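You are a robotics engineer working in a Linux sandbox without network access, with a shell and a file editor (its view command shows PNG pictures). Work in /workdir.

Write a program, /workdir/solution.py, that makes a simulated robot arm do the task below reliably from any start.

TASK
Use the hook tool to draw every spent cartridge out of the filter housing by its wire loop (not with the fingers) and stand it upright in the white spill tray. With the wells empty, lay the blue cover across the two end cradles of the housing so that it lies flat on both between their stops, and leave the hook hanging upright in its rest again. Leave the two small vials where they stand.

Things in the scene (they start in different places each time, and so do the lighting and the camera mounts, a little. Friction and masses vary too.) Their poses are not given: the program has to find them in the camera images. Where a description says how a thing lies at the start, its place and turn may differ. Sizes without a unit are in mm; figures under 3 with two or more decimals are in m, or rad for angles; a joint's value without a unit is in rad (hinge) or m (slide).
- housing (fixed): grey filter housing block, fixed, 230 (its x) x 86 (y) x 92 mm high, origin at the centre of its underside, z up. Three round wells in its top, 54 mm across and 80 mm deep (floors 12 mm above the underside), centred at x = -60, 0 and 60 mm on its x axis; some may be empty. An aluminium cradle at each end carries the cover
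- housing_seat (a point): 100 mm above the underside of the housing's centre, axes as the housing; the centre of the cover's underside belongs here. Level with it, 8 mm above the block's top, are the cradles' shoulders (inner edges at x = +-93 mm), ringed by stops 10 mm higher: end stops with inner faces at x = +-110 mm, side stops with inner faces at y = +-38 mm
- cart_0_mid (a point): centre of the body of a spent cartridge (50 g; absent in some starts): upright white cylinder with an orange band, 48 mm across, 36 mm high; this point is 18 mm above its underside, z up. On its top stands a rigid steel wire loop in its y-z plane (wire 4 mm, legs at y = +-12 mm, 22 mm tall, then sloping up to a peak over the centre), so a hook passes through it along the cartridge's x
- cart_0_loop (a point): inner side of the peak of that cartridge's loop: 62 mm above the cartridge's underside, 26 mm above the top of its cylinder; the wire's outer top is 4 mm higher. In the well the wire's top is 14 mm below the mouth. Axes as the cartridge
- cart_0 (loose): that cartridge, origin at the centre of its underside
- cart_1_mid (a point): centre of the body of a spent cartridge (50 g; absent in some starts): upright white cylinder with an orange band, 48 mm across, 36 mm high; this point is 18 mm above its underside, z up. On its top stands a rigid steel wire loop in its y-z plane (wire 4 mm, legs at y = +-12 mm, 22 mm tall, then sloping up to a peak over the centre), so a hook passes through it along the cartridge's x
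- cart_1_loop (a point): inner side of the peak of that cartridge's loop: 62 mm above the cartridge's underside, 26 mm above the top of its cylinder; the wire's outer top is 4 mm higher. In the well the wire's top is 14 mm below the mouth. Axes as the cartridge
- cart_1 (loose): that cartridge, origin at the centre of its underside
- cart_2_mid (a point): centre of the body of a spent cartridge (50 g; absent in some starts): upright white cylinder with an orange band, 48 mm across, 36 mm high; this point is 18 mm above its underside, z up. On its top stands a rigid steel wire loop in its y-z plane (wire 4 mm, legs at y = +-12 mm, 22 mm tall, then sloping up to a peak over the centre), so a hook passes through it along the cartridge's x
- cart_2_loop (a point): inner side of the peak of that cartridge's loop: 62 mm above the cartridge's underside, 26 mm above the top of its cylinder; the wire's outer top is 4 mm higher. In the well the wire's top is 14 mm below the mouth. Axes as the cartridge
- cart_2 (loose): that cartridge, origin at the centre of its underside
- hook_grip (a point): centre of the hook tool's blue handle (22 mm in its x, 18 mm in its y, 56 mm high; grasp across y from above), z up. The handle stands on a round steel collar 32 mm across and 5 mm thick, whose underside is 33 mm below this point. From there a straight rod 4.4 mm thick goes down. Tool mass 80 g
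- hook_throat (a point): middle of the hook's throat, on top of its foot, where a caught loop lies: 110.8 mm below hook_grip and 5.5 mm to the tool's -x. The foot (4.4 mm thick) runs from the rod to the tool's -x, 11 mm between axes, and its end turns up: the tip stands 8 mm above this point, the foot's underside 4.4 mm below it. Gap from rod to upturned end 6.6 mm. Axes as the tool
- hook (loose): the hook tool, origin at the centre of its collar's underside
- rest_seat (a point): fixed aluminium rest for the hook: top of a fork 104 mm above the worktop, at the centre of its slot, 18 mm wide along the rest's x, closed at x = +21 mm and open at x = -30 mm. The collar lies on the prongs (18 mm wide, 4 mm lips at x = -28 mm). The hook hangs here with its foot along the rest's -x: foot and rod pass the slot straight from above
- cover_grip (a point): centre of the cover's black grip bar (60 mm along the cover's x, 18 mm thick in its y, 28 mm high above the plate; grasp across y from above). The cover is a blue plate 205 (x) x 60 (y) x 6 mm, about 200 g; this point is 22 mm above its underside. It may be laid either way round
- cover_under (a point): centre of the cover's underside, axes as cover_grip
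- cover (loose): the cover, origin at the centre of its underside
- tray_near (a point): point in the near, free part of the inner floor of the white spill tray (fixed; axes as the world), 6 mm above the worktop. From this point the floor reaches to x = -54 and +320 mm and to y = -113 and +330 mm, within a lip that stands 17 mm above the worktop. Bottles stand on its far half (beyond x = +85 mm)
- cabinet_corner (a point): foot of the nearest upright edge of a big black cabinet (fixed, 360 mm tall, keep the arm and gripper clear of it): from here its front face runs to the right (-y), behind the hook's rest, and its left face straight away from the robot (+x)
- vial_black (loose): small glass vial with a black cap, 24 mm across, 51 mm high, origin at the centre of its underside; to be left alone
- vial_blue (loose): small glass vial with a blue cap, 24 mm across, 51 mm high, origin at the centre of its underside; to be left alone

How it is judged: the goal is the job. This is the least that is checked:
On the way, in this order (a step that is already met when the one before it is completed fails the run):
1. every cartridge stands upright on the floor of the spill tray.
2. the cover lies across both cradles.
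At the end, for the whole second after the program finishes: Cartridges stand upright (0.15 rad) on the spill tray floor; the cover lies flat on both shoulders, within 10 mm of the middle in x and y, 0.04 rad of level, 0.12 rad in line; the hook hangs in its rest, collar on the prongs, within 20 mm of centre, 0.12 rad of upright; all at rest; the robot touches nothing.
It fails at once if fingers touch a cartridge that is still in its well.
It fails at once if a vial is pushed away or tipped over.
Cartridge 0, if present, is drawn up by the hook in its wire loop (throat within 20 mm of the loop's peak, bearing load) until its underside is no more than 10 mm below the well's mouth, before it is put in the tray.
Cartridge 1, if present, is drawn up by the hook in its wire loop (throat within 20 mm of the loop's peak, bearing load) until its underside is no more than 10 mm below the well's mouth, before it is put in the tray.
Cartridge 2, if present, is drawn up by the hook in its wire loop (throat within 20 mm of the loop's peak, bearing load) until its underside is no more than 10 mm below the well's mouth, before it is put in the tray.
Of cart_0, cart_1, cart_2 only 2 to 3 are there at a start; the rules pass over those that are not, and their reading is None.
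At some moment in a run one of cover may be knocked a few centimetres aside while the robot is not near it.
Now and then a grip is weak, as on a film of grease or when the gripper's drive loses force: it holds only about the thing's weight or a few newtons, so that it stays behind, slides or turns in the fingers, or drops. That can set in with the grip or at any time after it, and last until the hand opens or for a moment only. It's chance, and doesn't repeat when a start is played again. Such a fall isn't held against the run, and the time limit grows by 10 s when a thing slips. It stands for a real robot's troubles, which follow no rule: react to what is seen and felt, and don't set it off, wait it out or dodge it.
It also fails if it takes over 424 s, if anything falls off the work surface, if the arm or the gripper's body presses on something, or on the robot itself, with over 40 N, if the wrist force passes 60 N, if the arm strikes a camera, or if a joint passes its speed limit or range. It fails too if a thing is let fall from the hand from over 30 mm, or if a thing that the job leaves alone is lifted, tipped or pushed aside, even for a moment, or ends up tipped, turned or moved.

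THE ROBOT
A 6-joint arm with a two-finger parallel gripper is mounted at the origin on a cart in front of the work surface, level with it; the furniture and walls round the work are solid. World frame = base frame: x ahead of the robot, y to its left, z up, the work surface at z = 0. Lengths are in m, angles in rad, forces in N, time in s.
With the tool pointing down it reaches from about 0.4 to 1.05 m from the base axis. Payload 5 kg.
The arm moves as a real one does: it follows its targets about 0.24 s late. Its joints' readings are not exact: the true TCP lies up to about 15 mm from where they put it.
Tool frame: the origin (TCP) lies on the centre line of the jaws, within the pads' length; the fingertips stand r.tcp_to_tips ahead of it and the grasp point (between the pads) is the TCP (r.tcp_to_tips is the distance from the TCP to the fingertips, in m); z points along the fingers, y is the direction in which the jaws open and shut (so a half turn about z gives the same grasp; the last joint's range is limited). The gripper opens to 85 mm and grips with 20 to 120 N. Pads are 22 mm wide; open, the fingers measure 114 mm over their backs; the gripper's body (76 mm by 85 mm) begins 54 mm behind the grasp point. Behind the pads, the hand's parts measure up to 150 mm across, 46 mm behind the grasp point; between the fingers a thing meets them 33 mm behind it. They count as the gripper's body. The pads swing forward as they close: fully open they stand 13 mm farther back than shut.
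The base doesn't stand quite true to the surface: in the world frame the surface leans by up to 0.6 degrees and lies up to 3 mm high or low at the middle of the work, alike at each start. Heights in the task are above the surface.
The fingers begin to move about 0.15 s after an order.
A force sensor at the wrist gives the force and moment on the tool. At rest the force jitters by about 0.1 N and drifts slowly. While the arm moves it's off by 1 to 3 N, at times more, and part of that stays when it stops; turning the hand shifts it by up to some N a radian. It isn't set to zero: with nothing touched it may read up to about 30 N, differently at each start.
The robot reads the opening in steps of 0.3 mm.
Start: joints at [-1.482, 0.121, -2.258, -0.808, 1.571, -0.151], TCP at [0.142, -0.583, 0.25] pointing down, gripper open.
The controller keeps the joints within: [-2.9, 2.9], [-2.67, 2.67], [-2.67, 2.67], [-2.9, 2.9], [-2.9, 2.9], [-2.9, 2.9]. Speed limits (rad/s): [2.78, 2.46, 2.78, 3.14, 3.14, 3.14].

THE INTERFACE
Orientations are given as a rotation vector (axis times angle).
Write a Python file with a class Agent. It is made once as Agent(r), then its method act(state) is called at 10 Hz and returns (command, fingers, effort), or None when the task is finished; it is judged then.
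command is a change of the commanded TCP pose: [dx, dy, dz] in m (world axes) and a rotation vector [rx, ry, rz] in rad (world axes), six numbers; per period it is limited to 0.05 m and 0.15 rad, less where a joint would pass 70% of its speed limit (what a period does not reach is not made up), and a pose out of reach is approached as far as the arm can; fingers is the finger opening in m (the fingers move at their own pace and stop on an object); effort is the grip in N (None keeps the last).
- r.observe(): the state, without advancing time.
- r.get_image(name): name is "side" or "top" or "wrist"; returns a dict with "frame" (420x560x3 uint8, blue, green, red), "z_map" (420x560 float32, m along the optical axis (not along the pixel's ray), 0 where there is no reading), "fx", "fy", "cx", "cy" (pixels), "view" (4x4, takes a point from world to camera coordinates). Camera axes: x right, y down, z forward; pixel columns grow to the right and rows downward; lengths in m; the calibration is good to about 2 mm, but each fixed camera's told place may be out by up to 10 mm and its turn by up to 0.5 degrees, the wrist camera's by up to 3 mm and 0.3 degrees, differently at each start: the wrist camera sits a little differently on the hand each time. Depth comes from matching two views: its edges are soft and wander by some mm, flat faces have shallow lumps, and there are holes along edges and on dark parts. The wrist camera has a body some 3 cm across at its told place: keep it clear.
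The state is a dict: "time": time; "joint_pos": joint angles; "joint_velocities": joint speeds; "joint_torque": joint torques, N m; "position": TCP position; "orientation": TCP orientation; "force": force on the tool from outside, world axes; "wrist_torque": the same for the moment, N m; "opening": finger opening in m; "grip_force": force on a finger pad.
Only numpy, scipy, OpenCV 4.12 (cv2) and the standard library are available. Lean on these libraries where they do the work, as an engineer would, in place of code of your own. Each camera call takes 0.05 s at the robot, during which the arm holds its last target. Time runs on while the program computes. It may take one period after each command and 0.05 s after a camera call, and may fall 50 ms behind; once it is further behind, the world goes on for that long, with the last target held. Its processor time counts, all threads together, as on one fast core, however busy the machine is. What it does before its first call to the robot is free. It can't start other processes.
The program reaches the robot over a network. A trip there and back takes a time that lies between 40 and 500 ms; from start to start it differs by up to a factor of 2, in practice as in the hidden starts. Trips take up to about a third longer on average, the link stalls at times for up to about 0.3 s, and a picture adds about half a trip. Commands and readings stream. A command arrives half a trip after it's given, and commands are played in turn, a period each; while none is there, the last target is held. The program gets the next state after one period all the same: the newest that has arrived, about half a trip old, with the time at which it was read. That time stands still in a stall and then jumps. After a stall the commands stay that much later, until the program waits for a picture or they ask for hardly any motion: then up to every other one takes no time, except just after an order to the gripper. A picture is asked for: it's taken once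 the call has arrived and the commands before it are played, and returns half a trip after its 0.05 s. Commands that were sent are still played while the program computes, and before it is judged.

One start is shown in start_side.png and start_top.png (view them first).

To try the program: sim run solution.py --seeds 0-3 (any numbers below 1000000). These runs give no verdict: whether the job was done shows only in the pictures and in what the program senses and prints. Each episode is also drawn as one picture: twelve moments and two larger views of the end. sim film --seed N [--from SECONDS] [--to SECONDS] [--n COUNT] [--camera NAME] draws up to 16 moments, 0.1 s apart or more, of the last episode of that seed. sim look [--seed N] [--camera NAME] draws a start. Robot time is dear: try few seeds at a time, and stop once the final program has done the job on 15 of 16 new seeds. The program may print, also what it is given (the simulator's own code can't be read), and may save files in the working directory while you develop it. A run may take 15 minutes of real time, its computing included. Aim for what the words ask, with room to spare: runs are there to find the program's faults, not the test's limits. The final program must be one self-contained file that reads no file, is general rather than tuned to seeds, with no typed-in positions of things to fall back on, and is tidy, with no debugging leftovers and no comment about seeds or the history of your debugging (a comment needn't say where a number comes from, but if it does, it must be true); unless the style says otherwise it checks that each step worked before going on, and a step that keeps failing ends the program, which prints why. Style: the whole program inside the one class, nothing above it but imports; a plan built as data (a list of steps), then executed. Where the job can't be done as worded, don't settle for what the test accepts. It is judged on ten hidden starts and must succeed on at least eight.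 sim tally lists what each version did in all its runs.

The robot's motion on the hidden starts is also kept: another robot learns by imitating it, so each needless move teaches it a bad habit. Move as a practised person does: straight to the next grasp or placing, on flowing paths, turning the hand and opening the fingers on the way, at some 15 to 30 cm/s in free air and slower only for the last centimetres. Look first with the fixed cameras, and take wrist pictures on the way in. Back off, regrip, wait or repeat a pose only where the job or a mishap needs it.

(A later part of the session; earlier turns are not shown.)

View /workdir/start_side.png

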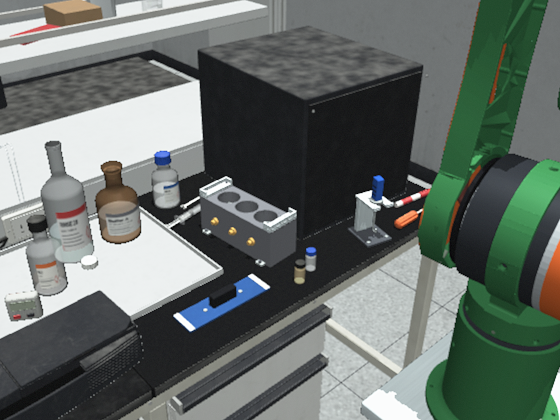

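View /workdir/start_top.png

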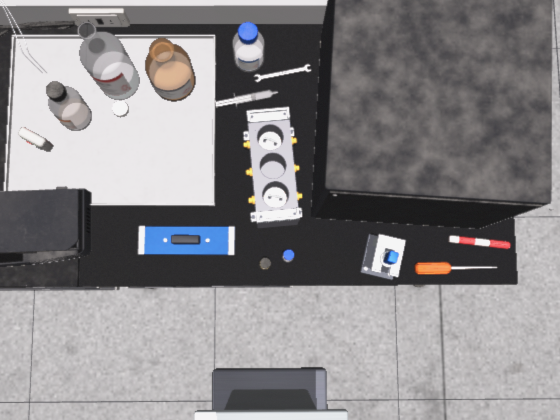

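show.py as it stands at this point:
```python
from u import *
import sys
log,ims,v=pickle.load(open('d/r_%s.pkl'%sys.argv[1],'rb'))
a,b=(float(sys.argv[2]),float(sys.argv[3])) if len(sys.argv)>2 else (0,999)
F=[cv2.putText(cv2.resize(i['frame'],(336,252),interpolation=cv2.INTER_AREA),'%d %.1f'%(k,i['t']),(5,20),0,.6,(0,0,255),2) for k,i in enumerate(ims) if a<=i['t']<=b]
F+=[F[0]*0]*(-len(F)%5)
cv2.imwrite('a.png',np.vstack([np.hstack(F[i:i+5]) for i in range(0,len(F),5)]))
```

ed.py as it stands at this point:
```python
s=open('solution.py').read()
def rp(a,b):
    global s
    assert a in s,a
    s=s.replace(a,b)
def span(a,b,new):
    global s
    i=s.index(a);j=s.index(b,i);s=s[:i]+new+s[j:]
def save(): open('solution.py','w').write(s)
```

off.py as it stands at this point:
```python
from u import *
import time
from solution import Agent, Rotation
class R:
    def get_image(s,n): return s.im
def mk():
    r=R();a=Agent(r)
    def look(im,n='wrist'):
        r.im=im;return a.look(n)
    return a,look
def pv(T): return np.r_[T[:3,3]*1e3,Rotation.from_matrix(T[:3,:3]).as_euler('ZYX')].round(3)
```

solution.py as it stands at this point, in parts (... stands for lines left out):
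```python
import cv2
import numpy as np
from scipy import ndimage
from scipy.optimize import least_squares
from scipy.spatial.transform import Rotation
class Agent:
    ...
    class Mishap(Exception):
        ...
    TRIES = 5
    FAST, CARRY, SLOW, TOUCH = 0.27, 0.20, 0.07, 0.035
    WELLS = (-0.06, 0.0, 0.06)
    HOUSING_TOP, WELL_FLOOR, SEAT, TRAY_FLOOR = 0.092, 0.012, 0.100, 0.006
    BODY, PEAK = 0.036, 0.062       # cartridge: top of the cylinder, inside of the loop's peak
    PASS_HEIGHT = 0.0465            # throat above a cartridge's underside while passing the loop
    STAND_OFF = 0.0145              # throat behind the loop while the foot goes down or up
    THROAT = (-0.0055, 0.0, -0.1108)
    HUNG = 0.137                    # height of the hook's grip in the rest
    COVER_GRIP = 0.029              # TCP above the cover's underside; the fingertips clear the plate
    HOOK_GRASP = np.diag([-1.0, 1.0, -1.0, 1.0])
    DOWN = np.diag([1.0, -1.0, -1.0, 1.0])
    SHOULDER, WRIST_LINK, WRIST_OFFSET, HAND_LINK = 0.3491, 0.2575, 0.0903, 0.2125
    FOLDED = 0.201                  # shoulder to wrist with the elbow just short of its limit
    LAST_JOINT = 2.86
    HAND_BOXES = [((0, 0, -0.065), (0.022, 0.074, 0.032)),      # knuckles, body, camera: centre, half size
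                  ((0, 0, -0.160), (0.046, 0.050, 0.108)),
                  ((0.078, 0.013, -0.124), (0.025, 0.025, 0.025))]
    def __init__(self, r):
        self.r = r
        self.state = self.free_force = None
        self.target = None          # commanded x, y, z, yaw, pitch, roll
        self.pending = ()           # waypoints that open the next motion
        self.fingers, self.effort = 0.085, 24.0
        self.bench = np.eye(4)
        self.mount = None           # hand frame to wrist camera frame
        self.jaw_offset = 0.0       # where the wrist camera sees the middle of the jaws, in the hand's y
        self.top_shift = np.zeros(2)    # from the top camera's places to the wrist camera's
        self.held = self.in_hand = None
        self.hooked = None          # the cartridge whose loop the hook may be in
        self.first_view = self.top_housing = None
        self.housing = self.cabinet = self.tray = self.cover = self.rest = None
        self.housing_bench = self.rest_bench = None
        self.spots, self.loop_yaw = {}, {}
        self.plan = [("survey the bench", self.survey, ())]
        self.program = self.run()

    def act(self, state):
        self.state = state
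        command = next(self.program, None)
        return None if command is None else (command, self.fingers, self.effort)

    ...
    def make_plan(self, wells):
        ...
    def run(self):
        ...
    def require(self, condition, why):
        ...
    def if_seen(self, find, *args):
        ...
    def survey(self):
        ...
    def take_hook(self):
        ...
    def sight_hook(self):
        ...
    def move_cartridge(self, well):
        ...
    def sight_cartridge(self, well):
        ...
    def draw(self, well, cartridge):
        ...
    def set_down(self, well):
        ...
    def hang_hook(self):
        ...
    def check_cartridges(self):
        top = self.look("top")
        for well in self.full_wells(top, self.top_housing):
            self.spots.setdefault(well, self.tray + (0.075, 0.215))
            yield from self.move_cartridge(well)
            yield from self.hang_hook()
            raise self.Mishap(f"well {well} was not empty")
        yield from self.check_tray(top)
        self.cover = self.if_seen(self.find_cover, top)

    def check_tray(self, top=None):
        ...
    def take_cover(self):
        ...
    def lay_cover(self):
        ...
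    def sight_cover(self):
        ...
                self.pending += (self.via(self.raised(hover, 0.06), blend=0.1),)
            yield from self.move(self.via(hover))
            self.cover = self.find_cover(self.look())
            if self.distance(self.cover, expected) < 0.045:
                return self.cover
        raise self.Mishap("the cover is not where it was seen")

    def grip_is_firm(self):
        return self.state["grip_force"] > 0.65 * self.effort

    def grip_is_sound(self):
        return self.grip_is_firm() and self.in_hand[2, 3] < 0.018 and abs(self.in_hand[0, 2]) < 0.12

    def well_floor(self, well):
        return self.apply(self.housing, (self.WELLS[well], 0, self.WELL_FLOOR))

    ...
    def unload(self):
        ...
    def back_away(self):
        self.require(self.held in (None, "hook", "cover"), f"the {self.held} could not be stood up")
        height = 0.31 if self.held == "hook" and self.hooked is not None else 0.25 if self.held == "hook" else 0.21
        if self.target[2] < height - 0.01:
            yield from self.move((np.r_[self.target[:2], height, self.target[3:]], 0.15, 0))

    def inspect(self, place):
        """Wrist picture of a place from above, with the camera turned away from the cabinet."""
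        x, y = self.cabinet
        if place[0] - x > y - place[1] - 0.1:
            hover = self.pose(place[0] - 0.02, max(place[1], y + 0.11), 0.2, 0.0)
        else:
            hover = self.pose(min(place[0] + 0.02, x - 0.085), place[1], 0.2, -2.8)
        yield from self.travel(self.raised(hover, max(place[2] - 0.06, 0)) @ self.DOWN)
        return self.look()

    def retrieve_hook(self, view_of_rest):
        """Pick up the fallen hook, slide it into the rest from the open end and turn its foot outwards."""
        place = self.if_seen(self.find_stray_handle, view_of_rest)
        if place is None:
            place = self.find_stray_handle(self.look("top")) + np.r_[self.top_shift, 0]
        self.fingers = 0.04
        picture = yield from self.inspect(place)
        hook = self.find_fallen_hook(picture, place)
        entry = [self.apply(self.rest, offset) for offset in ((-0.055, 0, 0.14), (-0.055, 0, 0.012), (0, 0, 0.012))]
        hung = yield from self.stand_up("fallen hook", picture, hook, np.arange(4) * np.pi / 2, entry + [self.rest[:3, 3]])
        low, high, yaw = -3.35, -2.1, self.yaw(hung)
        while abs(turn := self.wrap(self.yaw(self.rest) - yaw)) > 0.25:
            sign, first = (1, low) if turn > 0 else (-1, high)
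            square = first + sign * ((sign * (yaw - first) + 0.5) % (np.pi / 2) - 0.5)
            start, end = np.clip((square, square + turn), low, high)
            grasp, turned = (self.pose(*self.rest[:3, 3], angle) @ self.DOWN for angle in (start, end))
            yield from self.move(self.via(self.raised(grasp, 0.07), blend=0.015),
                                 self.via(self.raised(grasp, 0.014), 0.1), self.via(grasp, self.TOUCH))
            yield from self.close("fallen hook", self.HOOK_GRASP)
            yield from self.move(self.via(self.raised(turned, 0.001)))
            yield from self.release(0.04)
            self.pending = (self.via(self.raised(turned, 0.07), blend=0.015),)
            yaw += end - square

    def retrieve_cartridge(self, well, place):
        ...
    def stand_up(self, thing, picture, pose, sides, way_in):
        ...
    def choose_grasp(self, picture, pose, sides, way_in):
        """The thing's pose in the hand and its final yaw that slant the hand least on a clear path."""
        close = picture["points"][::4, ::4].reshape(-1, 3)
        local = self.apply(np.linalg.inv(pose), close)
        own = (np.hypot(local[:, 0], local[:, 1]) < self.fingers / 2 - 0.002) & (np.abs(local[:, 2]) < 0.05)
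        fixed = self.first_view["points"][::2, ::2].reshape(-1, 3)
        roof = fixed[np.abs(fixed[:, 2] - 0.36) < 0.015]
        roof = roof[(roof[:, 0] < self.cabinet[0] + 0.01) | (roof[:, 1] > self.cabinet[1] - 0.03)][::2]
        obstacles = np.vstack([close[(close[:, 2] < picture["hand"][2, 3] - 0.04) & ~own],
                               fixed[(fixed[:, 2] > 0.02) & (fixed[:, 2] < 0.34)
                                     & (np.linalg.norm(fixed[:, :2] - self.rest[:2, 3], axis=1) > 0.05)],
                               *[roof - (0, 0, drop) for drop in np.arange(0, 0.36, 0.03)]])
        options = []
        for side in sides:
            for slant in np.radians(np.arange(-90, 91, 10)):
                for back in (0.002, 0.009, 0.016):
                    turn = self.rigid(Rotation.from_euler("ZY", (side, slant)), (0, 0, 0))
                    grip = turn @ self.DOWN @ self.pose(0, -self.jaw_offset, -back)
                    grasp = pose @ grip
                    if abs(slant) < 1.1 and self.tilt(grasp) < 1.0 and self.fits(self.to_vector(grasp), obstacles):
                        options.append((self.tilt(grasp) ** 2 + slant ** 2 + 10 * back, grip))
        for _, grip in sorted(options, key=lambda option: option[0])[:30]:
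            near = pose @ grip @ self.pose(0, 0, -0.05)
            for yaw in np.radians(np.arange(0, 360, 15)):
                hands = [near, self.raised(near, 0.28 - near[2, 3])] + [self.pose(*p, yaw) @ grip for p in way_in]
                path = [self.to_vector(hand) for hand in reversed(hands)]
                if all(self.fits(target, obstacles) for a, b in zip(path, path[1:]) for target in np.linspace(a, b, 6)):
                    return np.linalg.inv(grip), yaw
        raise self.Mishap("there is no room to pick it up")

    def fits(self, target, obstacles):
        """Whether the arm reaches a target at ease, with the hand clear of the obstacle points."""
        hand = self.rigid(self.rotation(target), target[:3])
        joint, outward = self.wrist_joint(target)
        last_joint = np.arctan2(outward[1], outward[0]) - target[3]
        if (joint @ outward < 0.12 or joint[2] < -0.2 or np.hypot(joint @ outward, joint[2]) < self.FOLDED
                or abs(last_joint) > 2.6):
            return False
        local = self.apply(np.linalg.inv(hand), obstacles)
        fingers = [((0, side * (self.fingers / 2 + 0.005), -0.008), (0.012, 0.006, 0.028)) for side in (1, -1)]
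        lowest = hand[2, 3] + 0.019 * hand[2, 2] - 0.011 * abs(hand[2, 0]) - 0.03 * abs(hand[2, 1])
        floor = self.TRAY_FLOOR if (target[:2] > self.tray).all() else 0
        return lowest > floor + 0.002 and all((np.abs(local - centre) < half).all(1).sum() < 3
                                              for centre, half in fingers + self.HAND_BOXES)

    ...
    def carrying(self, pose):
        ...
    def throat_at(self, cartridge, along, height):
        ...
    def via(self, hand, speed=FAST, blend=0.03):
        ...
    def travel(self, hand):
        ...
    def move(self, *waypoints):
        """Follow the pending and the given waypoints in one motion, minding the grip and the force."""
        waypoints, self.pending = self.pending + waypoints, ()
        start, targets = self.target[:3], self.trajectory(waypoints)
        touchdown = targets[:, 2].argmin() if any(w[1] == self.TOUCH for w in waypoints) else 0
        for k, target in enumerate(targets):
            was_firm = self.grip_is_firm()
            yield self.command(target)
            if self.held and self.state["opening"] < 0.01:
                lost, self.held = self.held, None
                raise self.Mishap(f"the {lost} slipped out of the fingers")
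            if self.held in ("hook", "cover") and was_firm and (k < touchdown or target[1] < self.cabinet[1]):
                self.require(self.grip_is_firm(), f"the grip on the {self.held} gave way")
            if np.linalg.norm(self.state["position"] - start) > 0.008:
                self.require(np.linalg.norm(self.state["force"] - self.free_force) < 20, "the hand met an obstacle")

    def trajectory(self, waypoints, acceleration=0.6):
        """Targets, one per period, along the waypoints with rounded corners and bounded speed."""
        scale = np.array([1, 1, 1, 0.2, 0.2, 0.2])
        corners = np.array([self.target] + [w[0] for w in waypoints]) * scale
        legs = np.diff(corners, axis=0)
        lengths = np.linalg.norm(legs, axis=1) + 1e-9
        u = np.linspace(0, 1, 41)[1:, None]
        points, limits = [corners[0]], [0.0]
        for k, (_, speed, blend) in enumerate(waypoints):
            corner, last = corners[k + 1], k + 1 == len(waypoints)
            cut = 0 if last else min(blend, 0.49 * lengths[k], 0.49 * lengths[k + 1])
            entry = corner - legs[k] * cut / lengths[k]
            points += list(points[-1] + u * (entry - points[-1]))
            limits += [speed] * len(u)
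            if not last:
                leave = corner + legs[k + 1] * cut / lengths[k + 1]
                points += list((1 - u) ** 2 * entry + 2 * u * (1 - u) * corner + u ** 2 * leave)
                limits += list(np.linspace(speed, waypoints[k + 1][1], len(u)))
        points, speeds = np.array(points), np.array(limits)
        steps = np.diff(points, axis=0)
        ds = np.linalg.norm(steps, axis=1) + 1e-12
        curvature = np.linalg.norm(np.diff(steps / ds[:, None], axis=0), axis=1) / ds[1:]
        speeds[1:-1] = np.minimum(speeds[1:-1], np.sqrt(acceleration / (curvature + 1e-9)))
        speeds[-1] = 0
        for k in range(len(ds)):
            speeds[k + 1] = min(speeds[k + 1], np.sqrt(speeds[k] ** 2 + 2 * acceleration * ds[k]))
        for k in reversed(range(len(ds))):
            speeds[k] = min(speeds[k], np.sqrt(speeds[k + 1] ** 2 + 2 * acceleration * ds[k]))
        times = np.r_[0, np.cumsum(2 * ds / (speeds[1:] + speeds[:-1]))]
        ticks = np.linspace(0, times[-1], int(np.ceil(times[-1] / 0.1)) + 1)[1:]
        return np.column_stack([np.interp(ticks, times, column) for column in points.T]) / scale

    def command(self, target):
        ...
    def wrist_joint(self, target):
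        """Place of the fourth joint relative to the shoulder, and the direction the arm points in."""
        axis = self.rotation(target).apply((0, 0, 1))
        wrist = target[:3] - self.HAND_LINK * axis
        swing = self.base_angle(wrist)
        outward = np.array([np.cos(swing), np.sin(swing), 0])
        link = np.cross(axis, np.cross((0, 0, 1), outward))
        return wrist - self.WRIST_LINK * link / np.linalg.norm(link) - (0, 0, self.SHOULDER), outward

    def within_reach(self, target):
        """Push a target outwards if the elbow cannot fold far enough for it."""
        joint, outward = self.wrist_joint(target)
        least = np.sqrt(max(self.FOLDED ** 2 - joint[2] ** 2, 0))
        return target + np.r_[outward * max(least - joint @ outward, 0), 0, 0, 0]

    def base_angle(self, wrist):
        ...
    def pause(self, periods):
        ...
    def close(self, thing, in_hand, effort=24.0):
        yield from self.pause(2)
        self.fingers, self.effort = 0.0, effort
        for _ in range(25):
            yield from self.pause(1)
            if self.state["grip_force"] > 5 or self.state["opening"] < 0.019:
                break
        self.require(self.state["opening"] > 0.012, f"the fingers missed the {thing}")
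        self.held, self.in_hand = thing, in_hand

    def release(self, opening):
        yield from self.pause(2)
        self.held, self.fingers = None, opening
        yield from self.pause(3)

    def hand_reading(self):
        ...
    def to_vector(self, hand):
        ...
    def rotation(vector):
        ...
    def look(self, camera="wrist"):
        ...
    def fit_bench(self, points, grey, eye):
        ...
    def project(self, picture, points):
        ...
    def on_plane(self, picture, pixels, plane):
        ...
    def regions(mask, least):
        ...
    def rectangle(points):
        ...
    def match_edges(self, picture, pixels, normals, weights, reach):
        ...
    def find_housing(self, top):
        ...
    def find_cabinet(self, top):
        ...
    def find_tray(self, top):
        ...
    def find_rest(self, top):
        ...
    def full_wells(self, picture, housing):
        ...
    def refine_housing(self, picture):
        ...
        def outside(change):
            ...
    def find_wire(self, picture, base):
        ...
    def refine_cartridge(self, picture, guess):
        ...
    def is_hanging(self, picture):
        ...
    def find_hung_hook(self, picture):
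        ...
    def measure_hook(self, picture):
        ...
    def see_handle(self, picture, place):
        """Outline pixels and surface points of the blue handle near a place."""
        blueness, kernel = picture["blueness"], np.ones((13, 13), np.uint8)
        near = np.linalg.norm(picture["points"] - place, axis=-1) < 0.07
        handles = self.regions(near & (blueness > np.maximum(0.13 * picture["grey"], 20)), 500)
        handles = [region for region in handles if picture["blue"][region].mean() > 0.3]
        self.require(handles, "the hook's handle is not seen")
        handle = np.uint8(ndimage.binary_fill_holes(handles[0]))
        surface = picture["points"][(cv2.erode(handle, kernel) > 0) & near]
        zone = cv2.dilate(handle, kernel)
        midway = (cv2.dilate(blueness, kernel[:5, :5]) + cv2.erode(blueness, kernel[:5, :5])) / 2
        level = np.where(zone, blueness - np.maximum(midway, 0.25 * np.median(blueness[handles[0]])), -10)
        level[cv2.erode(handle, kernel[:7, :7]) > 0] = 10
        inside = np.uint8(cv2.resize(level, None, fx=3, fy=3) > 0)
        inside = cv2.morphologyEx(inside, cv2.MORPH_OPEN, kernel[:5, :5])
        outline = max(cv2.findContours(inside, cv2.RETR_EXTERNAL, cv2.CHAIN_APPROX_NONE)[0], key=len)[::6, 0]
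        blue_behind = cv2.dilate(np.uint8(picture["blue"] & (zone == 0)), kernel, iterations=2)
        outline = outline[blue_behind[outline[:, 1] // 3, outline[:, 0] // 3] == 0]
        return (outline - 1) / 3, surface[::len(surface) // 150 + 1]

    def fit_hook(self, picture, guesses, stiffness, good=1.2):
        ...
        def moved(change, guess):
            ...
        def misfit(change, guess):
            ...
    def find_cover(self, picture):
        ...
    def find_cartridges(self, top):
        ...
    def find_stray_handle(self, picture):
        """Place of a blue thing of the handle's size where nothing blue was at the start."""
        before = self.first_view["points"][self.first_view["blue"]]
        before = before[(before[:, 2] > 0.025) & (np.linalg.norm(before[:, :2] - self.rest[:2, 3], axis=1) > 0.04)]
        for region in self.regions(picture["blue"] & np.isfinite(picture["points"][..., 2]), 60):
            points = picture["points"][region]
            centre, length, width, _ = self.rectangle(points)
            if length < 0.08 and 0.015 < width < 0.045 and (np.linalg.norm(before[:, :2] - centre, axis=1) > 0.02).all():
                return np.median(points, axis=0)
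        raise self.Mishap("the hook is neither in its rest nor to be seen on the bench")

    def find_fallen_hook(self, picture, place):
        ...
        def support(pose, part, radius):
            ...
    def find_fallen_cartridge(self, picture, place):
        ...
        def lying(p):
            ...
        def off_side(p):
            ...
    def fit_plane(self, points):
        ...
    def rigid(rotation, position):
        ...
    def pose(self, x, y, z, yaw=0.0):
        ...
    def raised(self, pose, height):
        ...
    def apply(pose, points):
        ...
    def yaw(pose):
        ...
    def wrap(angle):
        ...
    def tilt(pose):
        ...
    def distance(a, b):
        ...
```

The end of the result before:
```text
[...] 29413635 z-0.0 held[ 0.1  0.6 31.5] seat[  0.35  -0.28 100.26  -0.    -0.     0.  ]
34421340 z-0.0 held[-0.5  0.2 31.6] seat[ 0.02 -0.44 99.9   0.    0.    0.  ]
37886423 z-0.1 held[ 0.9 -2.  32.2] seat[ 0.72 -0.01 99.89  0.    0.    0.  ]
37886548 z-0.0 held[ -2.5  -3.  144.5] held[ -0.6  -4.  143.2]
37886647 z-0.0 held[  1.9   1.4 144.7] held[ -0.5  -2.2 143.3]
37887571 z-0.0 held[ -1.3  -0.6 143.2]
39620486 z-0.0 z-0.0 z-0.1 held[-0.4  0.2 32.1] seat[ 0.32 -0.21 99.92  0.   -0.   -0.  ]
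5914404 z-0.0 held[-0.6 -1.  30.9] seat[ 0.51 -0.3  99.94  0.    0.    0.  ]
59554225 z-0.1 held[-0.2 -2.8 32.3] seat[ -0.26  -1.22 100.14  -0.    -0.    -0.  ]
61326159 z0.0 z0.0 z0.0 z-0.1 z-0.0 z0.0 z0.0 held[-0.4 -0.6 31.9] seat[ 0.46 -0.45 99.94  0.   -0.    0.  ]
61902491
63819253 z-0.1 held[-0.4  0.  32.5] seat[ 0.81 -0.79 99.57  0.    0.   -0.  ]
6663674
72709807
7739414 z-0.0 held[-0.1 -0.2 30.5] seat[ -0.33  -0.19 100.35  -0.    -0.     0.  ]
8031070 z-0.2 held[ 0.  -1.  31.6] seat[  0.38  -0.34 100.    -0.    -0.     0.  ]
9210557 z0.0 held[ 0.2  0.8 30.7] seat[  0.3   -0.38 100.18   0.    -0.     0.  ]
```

```bash
cd /workdir; cat > inj.sh <<'E'
# inj.sh name seed condition
cat solution.py wrap.txt > inj_$1.py; cat >> inj_$1.py <<F
Logged=Agent
class Agent(Logged):
    left=None
    def act(s,st):
        c=Logged.act(s,st);x,y,z=s.target[:3] if s.target is not None else (0,0,0)
        n=len(s.ims)
        if s.left is None and s.held and ($3): s.left=4;print(st['time'],'INJECT')
        if s.left and c: s.left-=1;return c[0],.021,c[2]
        return c
F
sim run inj_$1.py --seeds $2 | sed 's/(forces smoothed.*limit)//'
E
bash inj.sh A 13 "y>-0.12"; bash inj.sh D 19 "n==6 and y<0.2 and z>.22"; bash inj.sh C 22 "n==5 and y>0.19"; bash inj.sh B 17 "n==4 and z>0.25"
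```

```text
seed 13: ran (40.47 s, 0.69 s of it while the program computed)
  peaks : {'wrist_N': 13.37, 'joint_speed': 0.4}
  printed:
    id 85675296
    7.975 INJECT
    8.6 GRIP 0.3 0.0181
    9.1 s, move cartridge 0 to the tray: the hook slipped out of the fingers
    15.0 s, move cartridge 0 to the tray: there is no room to pick it up
    22.6 s, move cartridge 0 to the tray: the hook's handle is not clear
    30.4 s, move cartridge 0 to the tray: there is no room to pick it up
    38.1 s, move cartridge 0 to the tray: there is no room to pick it up
    Giving up: could not move cartridge 0 to the tray in 5 tries.
    end 38.1
seed 13 drawn, picture: /workdir/pics/film_33_13.png
1 run
seed 19: ran (78.83 s, 0.22 s of it while the program computed)
  peaks : {'wrist_N': 14.88, 'joint_speed': 0.42}
  printed:
    id 61430644
    7.2 s, move cartridge 0 to the tray: the grip on the hook gave way
    7.2 GRIP 7.1 0.0179
    7.3 GRIP 31.4 0.0176
    7.4 throat [  7.   -2.6 117.1]
    14.0167 INJECT
    14.5 s, move cartridge 0 to the tray: the grip on the hook gave way
    14.5 GRIP 0.0 0.0208
    15.0 s, move cartridge 0 to the tray: the hook slipped out of the fingers
    18.3 s, move cartridge 0 to the tray: the grip on the hook gave way
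    19.5 throat [  5.3  -1.6 112. ]
    33.0 throat [  7.3  -2.6 113.1]
    Job done.
    end 76.5
seed 19 drawn, picture: /workdir/pics/film_34_19.png
1 run
seed 22: ran (26.92 s, 0.06 s of it while the program computed)
  peaks : {'wrist_N': 12.51, 'joint_speed': 0.43}
  printed:
    id 10468158
    10.5 throat [  6.   -0.5 113.8]
    16.075 INJECT
    16.6 GRIP 0.0 0.0189
    17.1 s, move cartridge 0 to the tray: the hook slipped out of the fingers
    21.0 s, move cartridge 0 to the tray: the hook is neither in its rest nor to be seen on the bench
    22.1 s, move cartridge 0 to the tray: the hook is neither in its rest nor to be seen on the bench
    23.3 s, move cartridge 0 to the tray: the hook is neither in its rest nor to be seen on the bench
    24.4 s, move cartridge 0 to the tray: the hook is neither in its rest nor to be seen on the bench
    Giving up: could not move cartridge 0 to the tray in 5 tries.
    end 24.4
seed 22 drawn, picture: /workdir/pics/film_35_22.png
1 run
seed 17: ran (16.89 s, 0.06 s of it while the program computed)
  peaks : {'wrist_N': 13.16, 'joint_speed': 0.41}
  printed:
    id 68836106
    9.7 throat [  5.9  -1.7 115.2]
    12.7 INJECT
    13.2 GRIP 0.0 0.021
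    13.3 s, move cartridge 0 to the tray: the hook's handle is not seen
    13.3 s, move cartridge 0 to the tray: the hook's handle is not seen
    13.3 s, move cartridge 0 to the tray: the hook's handle is not seen
    13.3 s, move cartridge 0 to the tray: the hook's handle is not seen
    13.3 s, move cartridge 0 to the tray: the hook's handle is not seen
    Giving up: could not move cartridge 0 to the tray in 5 tries.
    end 13.3
seed 17 drawn, picture: /workdir/pics/film_36_17.png
1 run
```

```bash
cd /workdir; for i in 85675296 61430644 10468158 68836106; do python3 show.py $i 8 23; cp a.png b_$i.png; done; python3 -c "
import cv2,numpy as np
cv2.imwrite('a.png',np.vstack([cv2.imread('b_%s.png'%i) for i in '85675296 61430644 10468158 68836106'.split()]))"; rm b_*.png
```

View /workdir/a.png

View /workdir/pics/film_36_17.png

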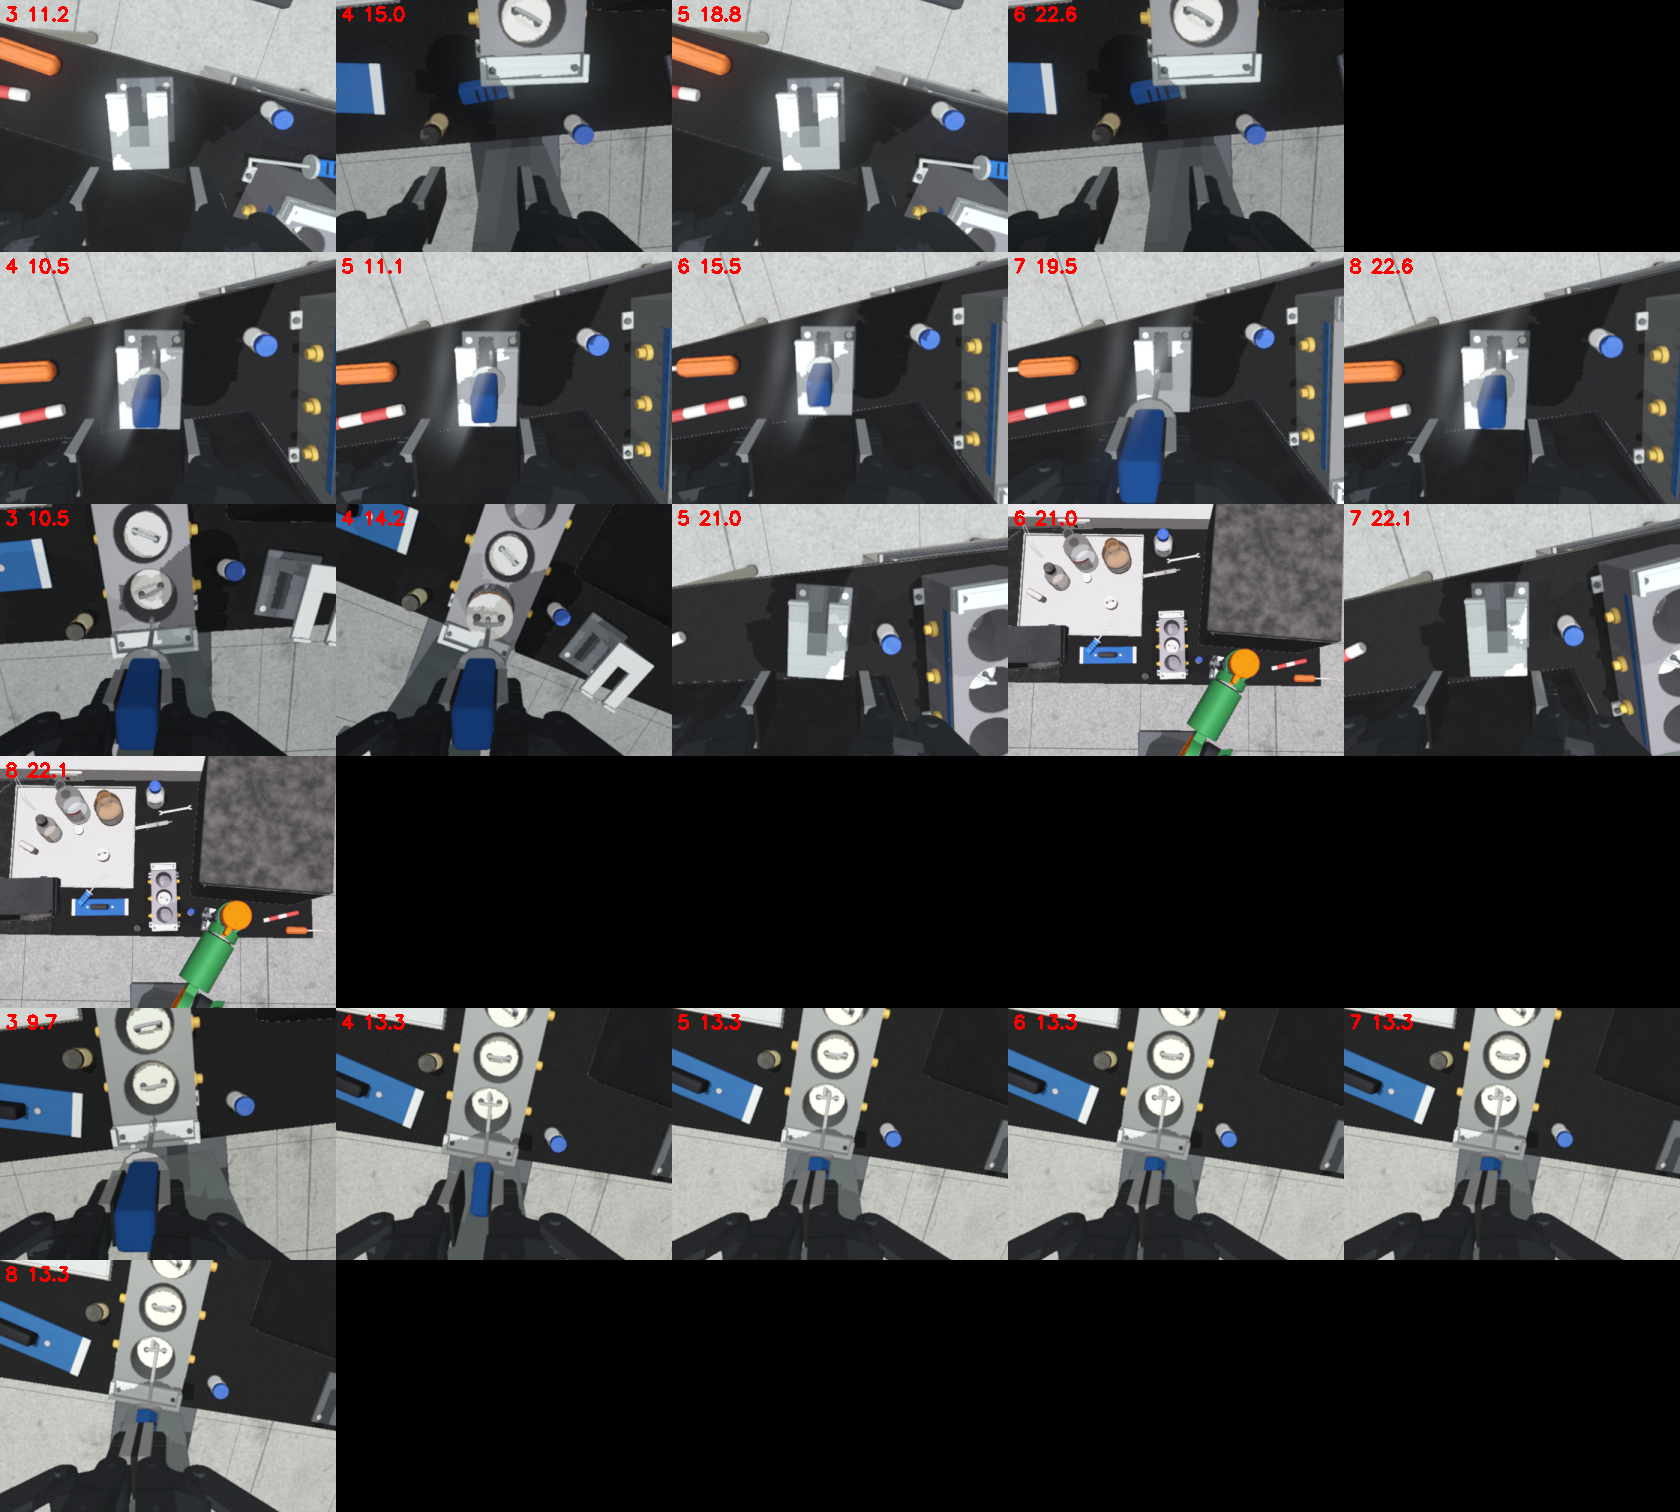

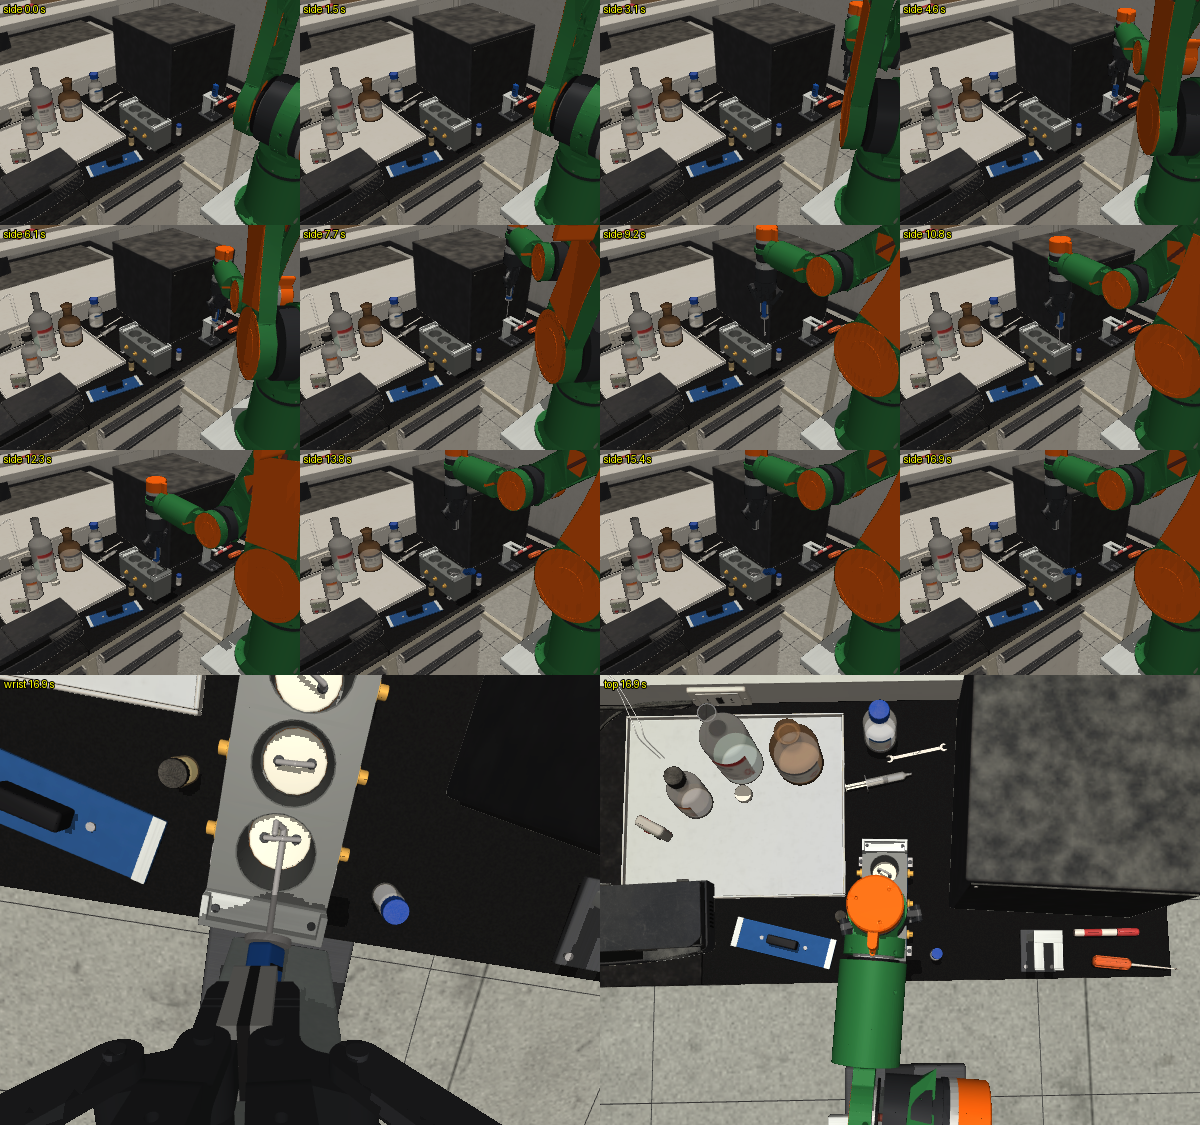

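```bash
cd /workdir; python3 - <<'E'
from ed import *
rp("""        self.state = state
        command""","""        self.state = state
        self.weak_for = self.weak_for + 1 if self.held and state["grip_force"] < 0.65 * self.effort else 0
        command""")
rp("        self.hooked = None          #","        self.weak_for = 0           # periods for which the grip has felt weak\n        self.hooked = None          #")
span("    def grip_is_firm","    def grip_is_sound","")
rp("return self.grip_is_firm() and","return self.weak_for < 4 and")
span("            was_firm =","            if np.linalg.norm(self.state[\"position\"] - start)",'''            yield self.command(target)
            self.check_held()
            if self.held in ("hook", "cover"):
                # A thing that has slid must be looked at again before it is brought down.
                self.require(self.weak_for != 1 or k >= touchdown, f"the {self.held} may have slid")
                self.require(self.weak_for != 4 or target[1] > self.cabinet[1], "the grip has gone weak")
''')
rp("    def trajectory(",'''    def check_held(self):
        if self.held and self.state["opening"] < 0.01:
            lost, self.held = self.held, None
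            raise self.Mishap(f"the {lost} slipped out of the fingers")

    def trajectory(''')
rp('''        self.require(self.held in (None, "hook", "cover")''','''        yield from self.pause(2)
        self.check_held()
        self.require(self.held in (None, "hook", "cover")''')
rp('''if self.state["grip_force"] > 5 or self.state["opening"] < 0.019:''','''if self.state["grip_force"] > 1.5 or self.state["opening"] < 0.018:''')
rp("TRIES = 5","TRIES = 6")
rp("place[0] - 0.02, max","place[0] - 0.05, max");rp("min(place[0] + 0.02, x","min(place[0] + 0.05, x")
rp("if place[0] - x > y - place[1] - 0.1:","if place[0] > x - 0.03 and place[1] > y:")
rp("""            place = self.find_stray_handle(self.look("top")) + np.r_[self.top_shift, 0]
        self.fingers = 0.04
        picture = yield from self.inspect(place)
        hook = self.find_fallen_hook(picture, place)
""","""            top = self.look("top")
            place = self.if_seen(self.find_stray_handle, top)
            if place is None:       # from so far it cannot be told from the cover if it lies on it
                place = self.find_stray_handle((yield from self.inspect(np.nanmedian(
                    top["points"][self.regions(top["blue"], 1)[0]], axis=0))))
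        self.fingers = 0.04
        picture = yield from self.inspect(place)
        hook = self.find_fallen_hook(picture, place)
""")
rp("""self.regions(picture["blue"] & np.isfinite(picture["points"][..., 2]), 60)""","""self.regions(picture["blue"] & (picture["points"][..., 2] > 0.011), 100)""")
rp("""        near = np.linalg.norm(picture["points"] - place, axis=-1) < 0.07
""","""        near = (np.linalg.norm(picture["points"] - place, axis=-1) < 0.07) & (picture["points"][..., 2] > 0.009)
""")
rp("np.arange(-90, 91, 10)","np.arange(-80, 81, 10)");rp("if abs(slant) < 1.1 and self.tilt","if self.tilt")
span("        joint, outward = self.wrist_joint(target)\n        last_joint","        local = self.apply(np.linalg.inv(hand), obstacles)",'''        joint, outward, link = self.wrist_joint(target)
        reach = np.hypot(joint @ outward, joint[2])
        wrist_bend = np.linalg.norm(link)
        if (joint @ outward < 0.12 or joint[2] < -0.21 or not self.FOLDED < reach < 0.8 or wrist_bend < 0.5
                or link @ hand[:3, 0] < wrist_bend * np.cos(2.6)
                or np.arctan2(outward[1], outward[0]) - target[3] > self.LAST_JOINT - 0.05):
            return False
''')
rp("(0, 0, self.SHOULDER), outward","(0, 0, self.SHOULDER), outward, link");rp("joint, outward = self.wrist_joint","joint, outward, _ = self.wrist_joint")
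rp("and the direction the arm points in.","the arm's heading and that of the link after it.")
rp("[:30]","[:60]")
save()
E
cat > t10.py <<'E'
from off import *
import sys
def load(id):
    f=open('d/s_%s.pkl'%id,'rb');o=[]
    try:
        while 1:o.append(pickle.load(f))
    except EOFError:return o
if __name__=='__main__':
    ims=load(sys.argv[1]);a,look=mk();a.mount=pickle.load(open('d/r_85675296.pkl','rb'))[2]['mount']
    t=a.first_view=look(ims[1],'top');a.cabinet=a.find_cabinet(t);a.tray=a.find_tray(t);a.rest=a.find_rest(t);a.rest=a.find_hung_hook(look(ims[2]))
    p=look(ims[int(sys.argv[2])]);pl=a.find_stray_handle(p);t0=time.time();h=a.find_fallen_hook(p,pl);print(h,time.time()-t0)
    F=up(cv2.convertScaleAbs(p['frame'],alpha=1.5),2)
    cv2.polylines(F,[np.int32(a.project(p,a.apply(h,[(0,0,.028),(0,0,-.113),(-.011,0,-.113),(-.011,0,-.105)]))*2)],0,(0,0,255));cv2.imwrite('a.png',F)
    a.fingers=.04;w=[a.apply(a.rest,o) for o in((-0.055,0,0.14),(-0.055,0,0.012),(0,0,0.012),(0,0,0))]
    t0=time.time();print(a.if_seen(a.choose_grasp,p,h,np.arange(4)*np.pi/2,w),time.time()-t0)
    p['points'][:]=np.nan
    for pos in((.64,.22),(.47,.12)):
      for az in range(0,360,45):
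        h=a.rigid(Rotation.from_euler('ZY',(np.radians(az),np.radians(97))),(*pos,.019 if pos[0]>.6 else .013));t0=time.time()
        r=a.if_seen(a.choose_grasp,p,h,np.arange(4)*np.pi/2,w)
        print(pos,az,r and (a.to_vector(h@np.linalg.inv(r[0])).round(2),a.to_vector(a.pose(*w[-1],r[1])@np.linalg.inv(r[0])).round(2)),round(time.time()-t0,1))
E
python3 t10.py 85675296 4
```

```text
[[ 0.9541  0.2824 -0.1001  0.487 ]
 [ 0.1128 -0.029   0.9932  0.0376]
 [ 0.2775 -0.9589 -0.0595  0.0148]
 [ 0.      0.      0.      1.    ]] 0.329761266708374
None 0.03753995895385742
(0.64, 0.22) 0 None 0.0
(0.64, 0.22) 45 None 0.0
(0.64, 0.22) 90 None 0.0
(0.64, 0.22) 135 None 0.0
(0.64, 0.22) 180 None 0.0
(0.64, 0.22) 225 None 0.0
(0.64, 0.22) 270 None 0.0
(0.64, 0.22) 315 None 0.0
(0.47, 0.12) 0 None 0.0
(0.47, 0.12) 45 None 0.0
(0.47, 0.12) 90 None 0.0
(0.47, 0.12) 135 None 0.0
(0.47, 0.12) 180 None 0.0
(0.47, 0.12) 225 None 0.0
(0.47, 0.12) 270 None 0.0
(0.47, 0.12) 315 None 0.0
```

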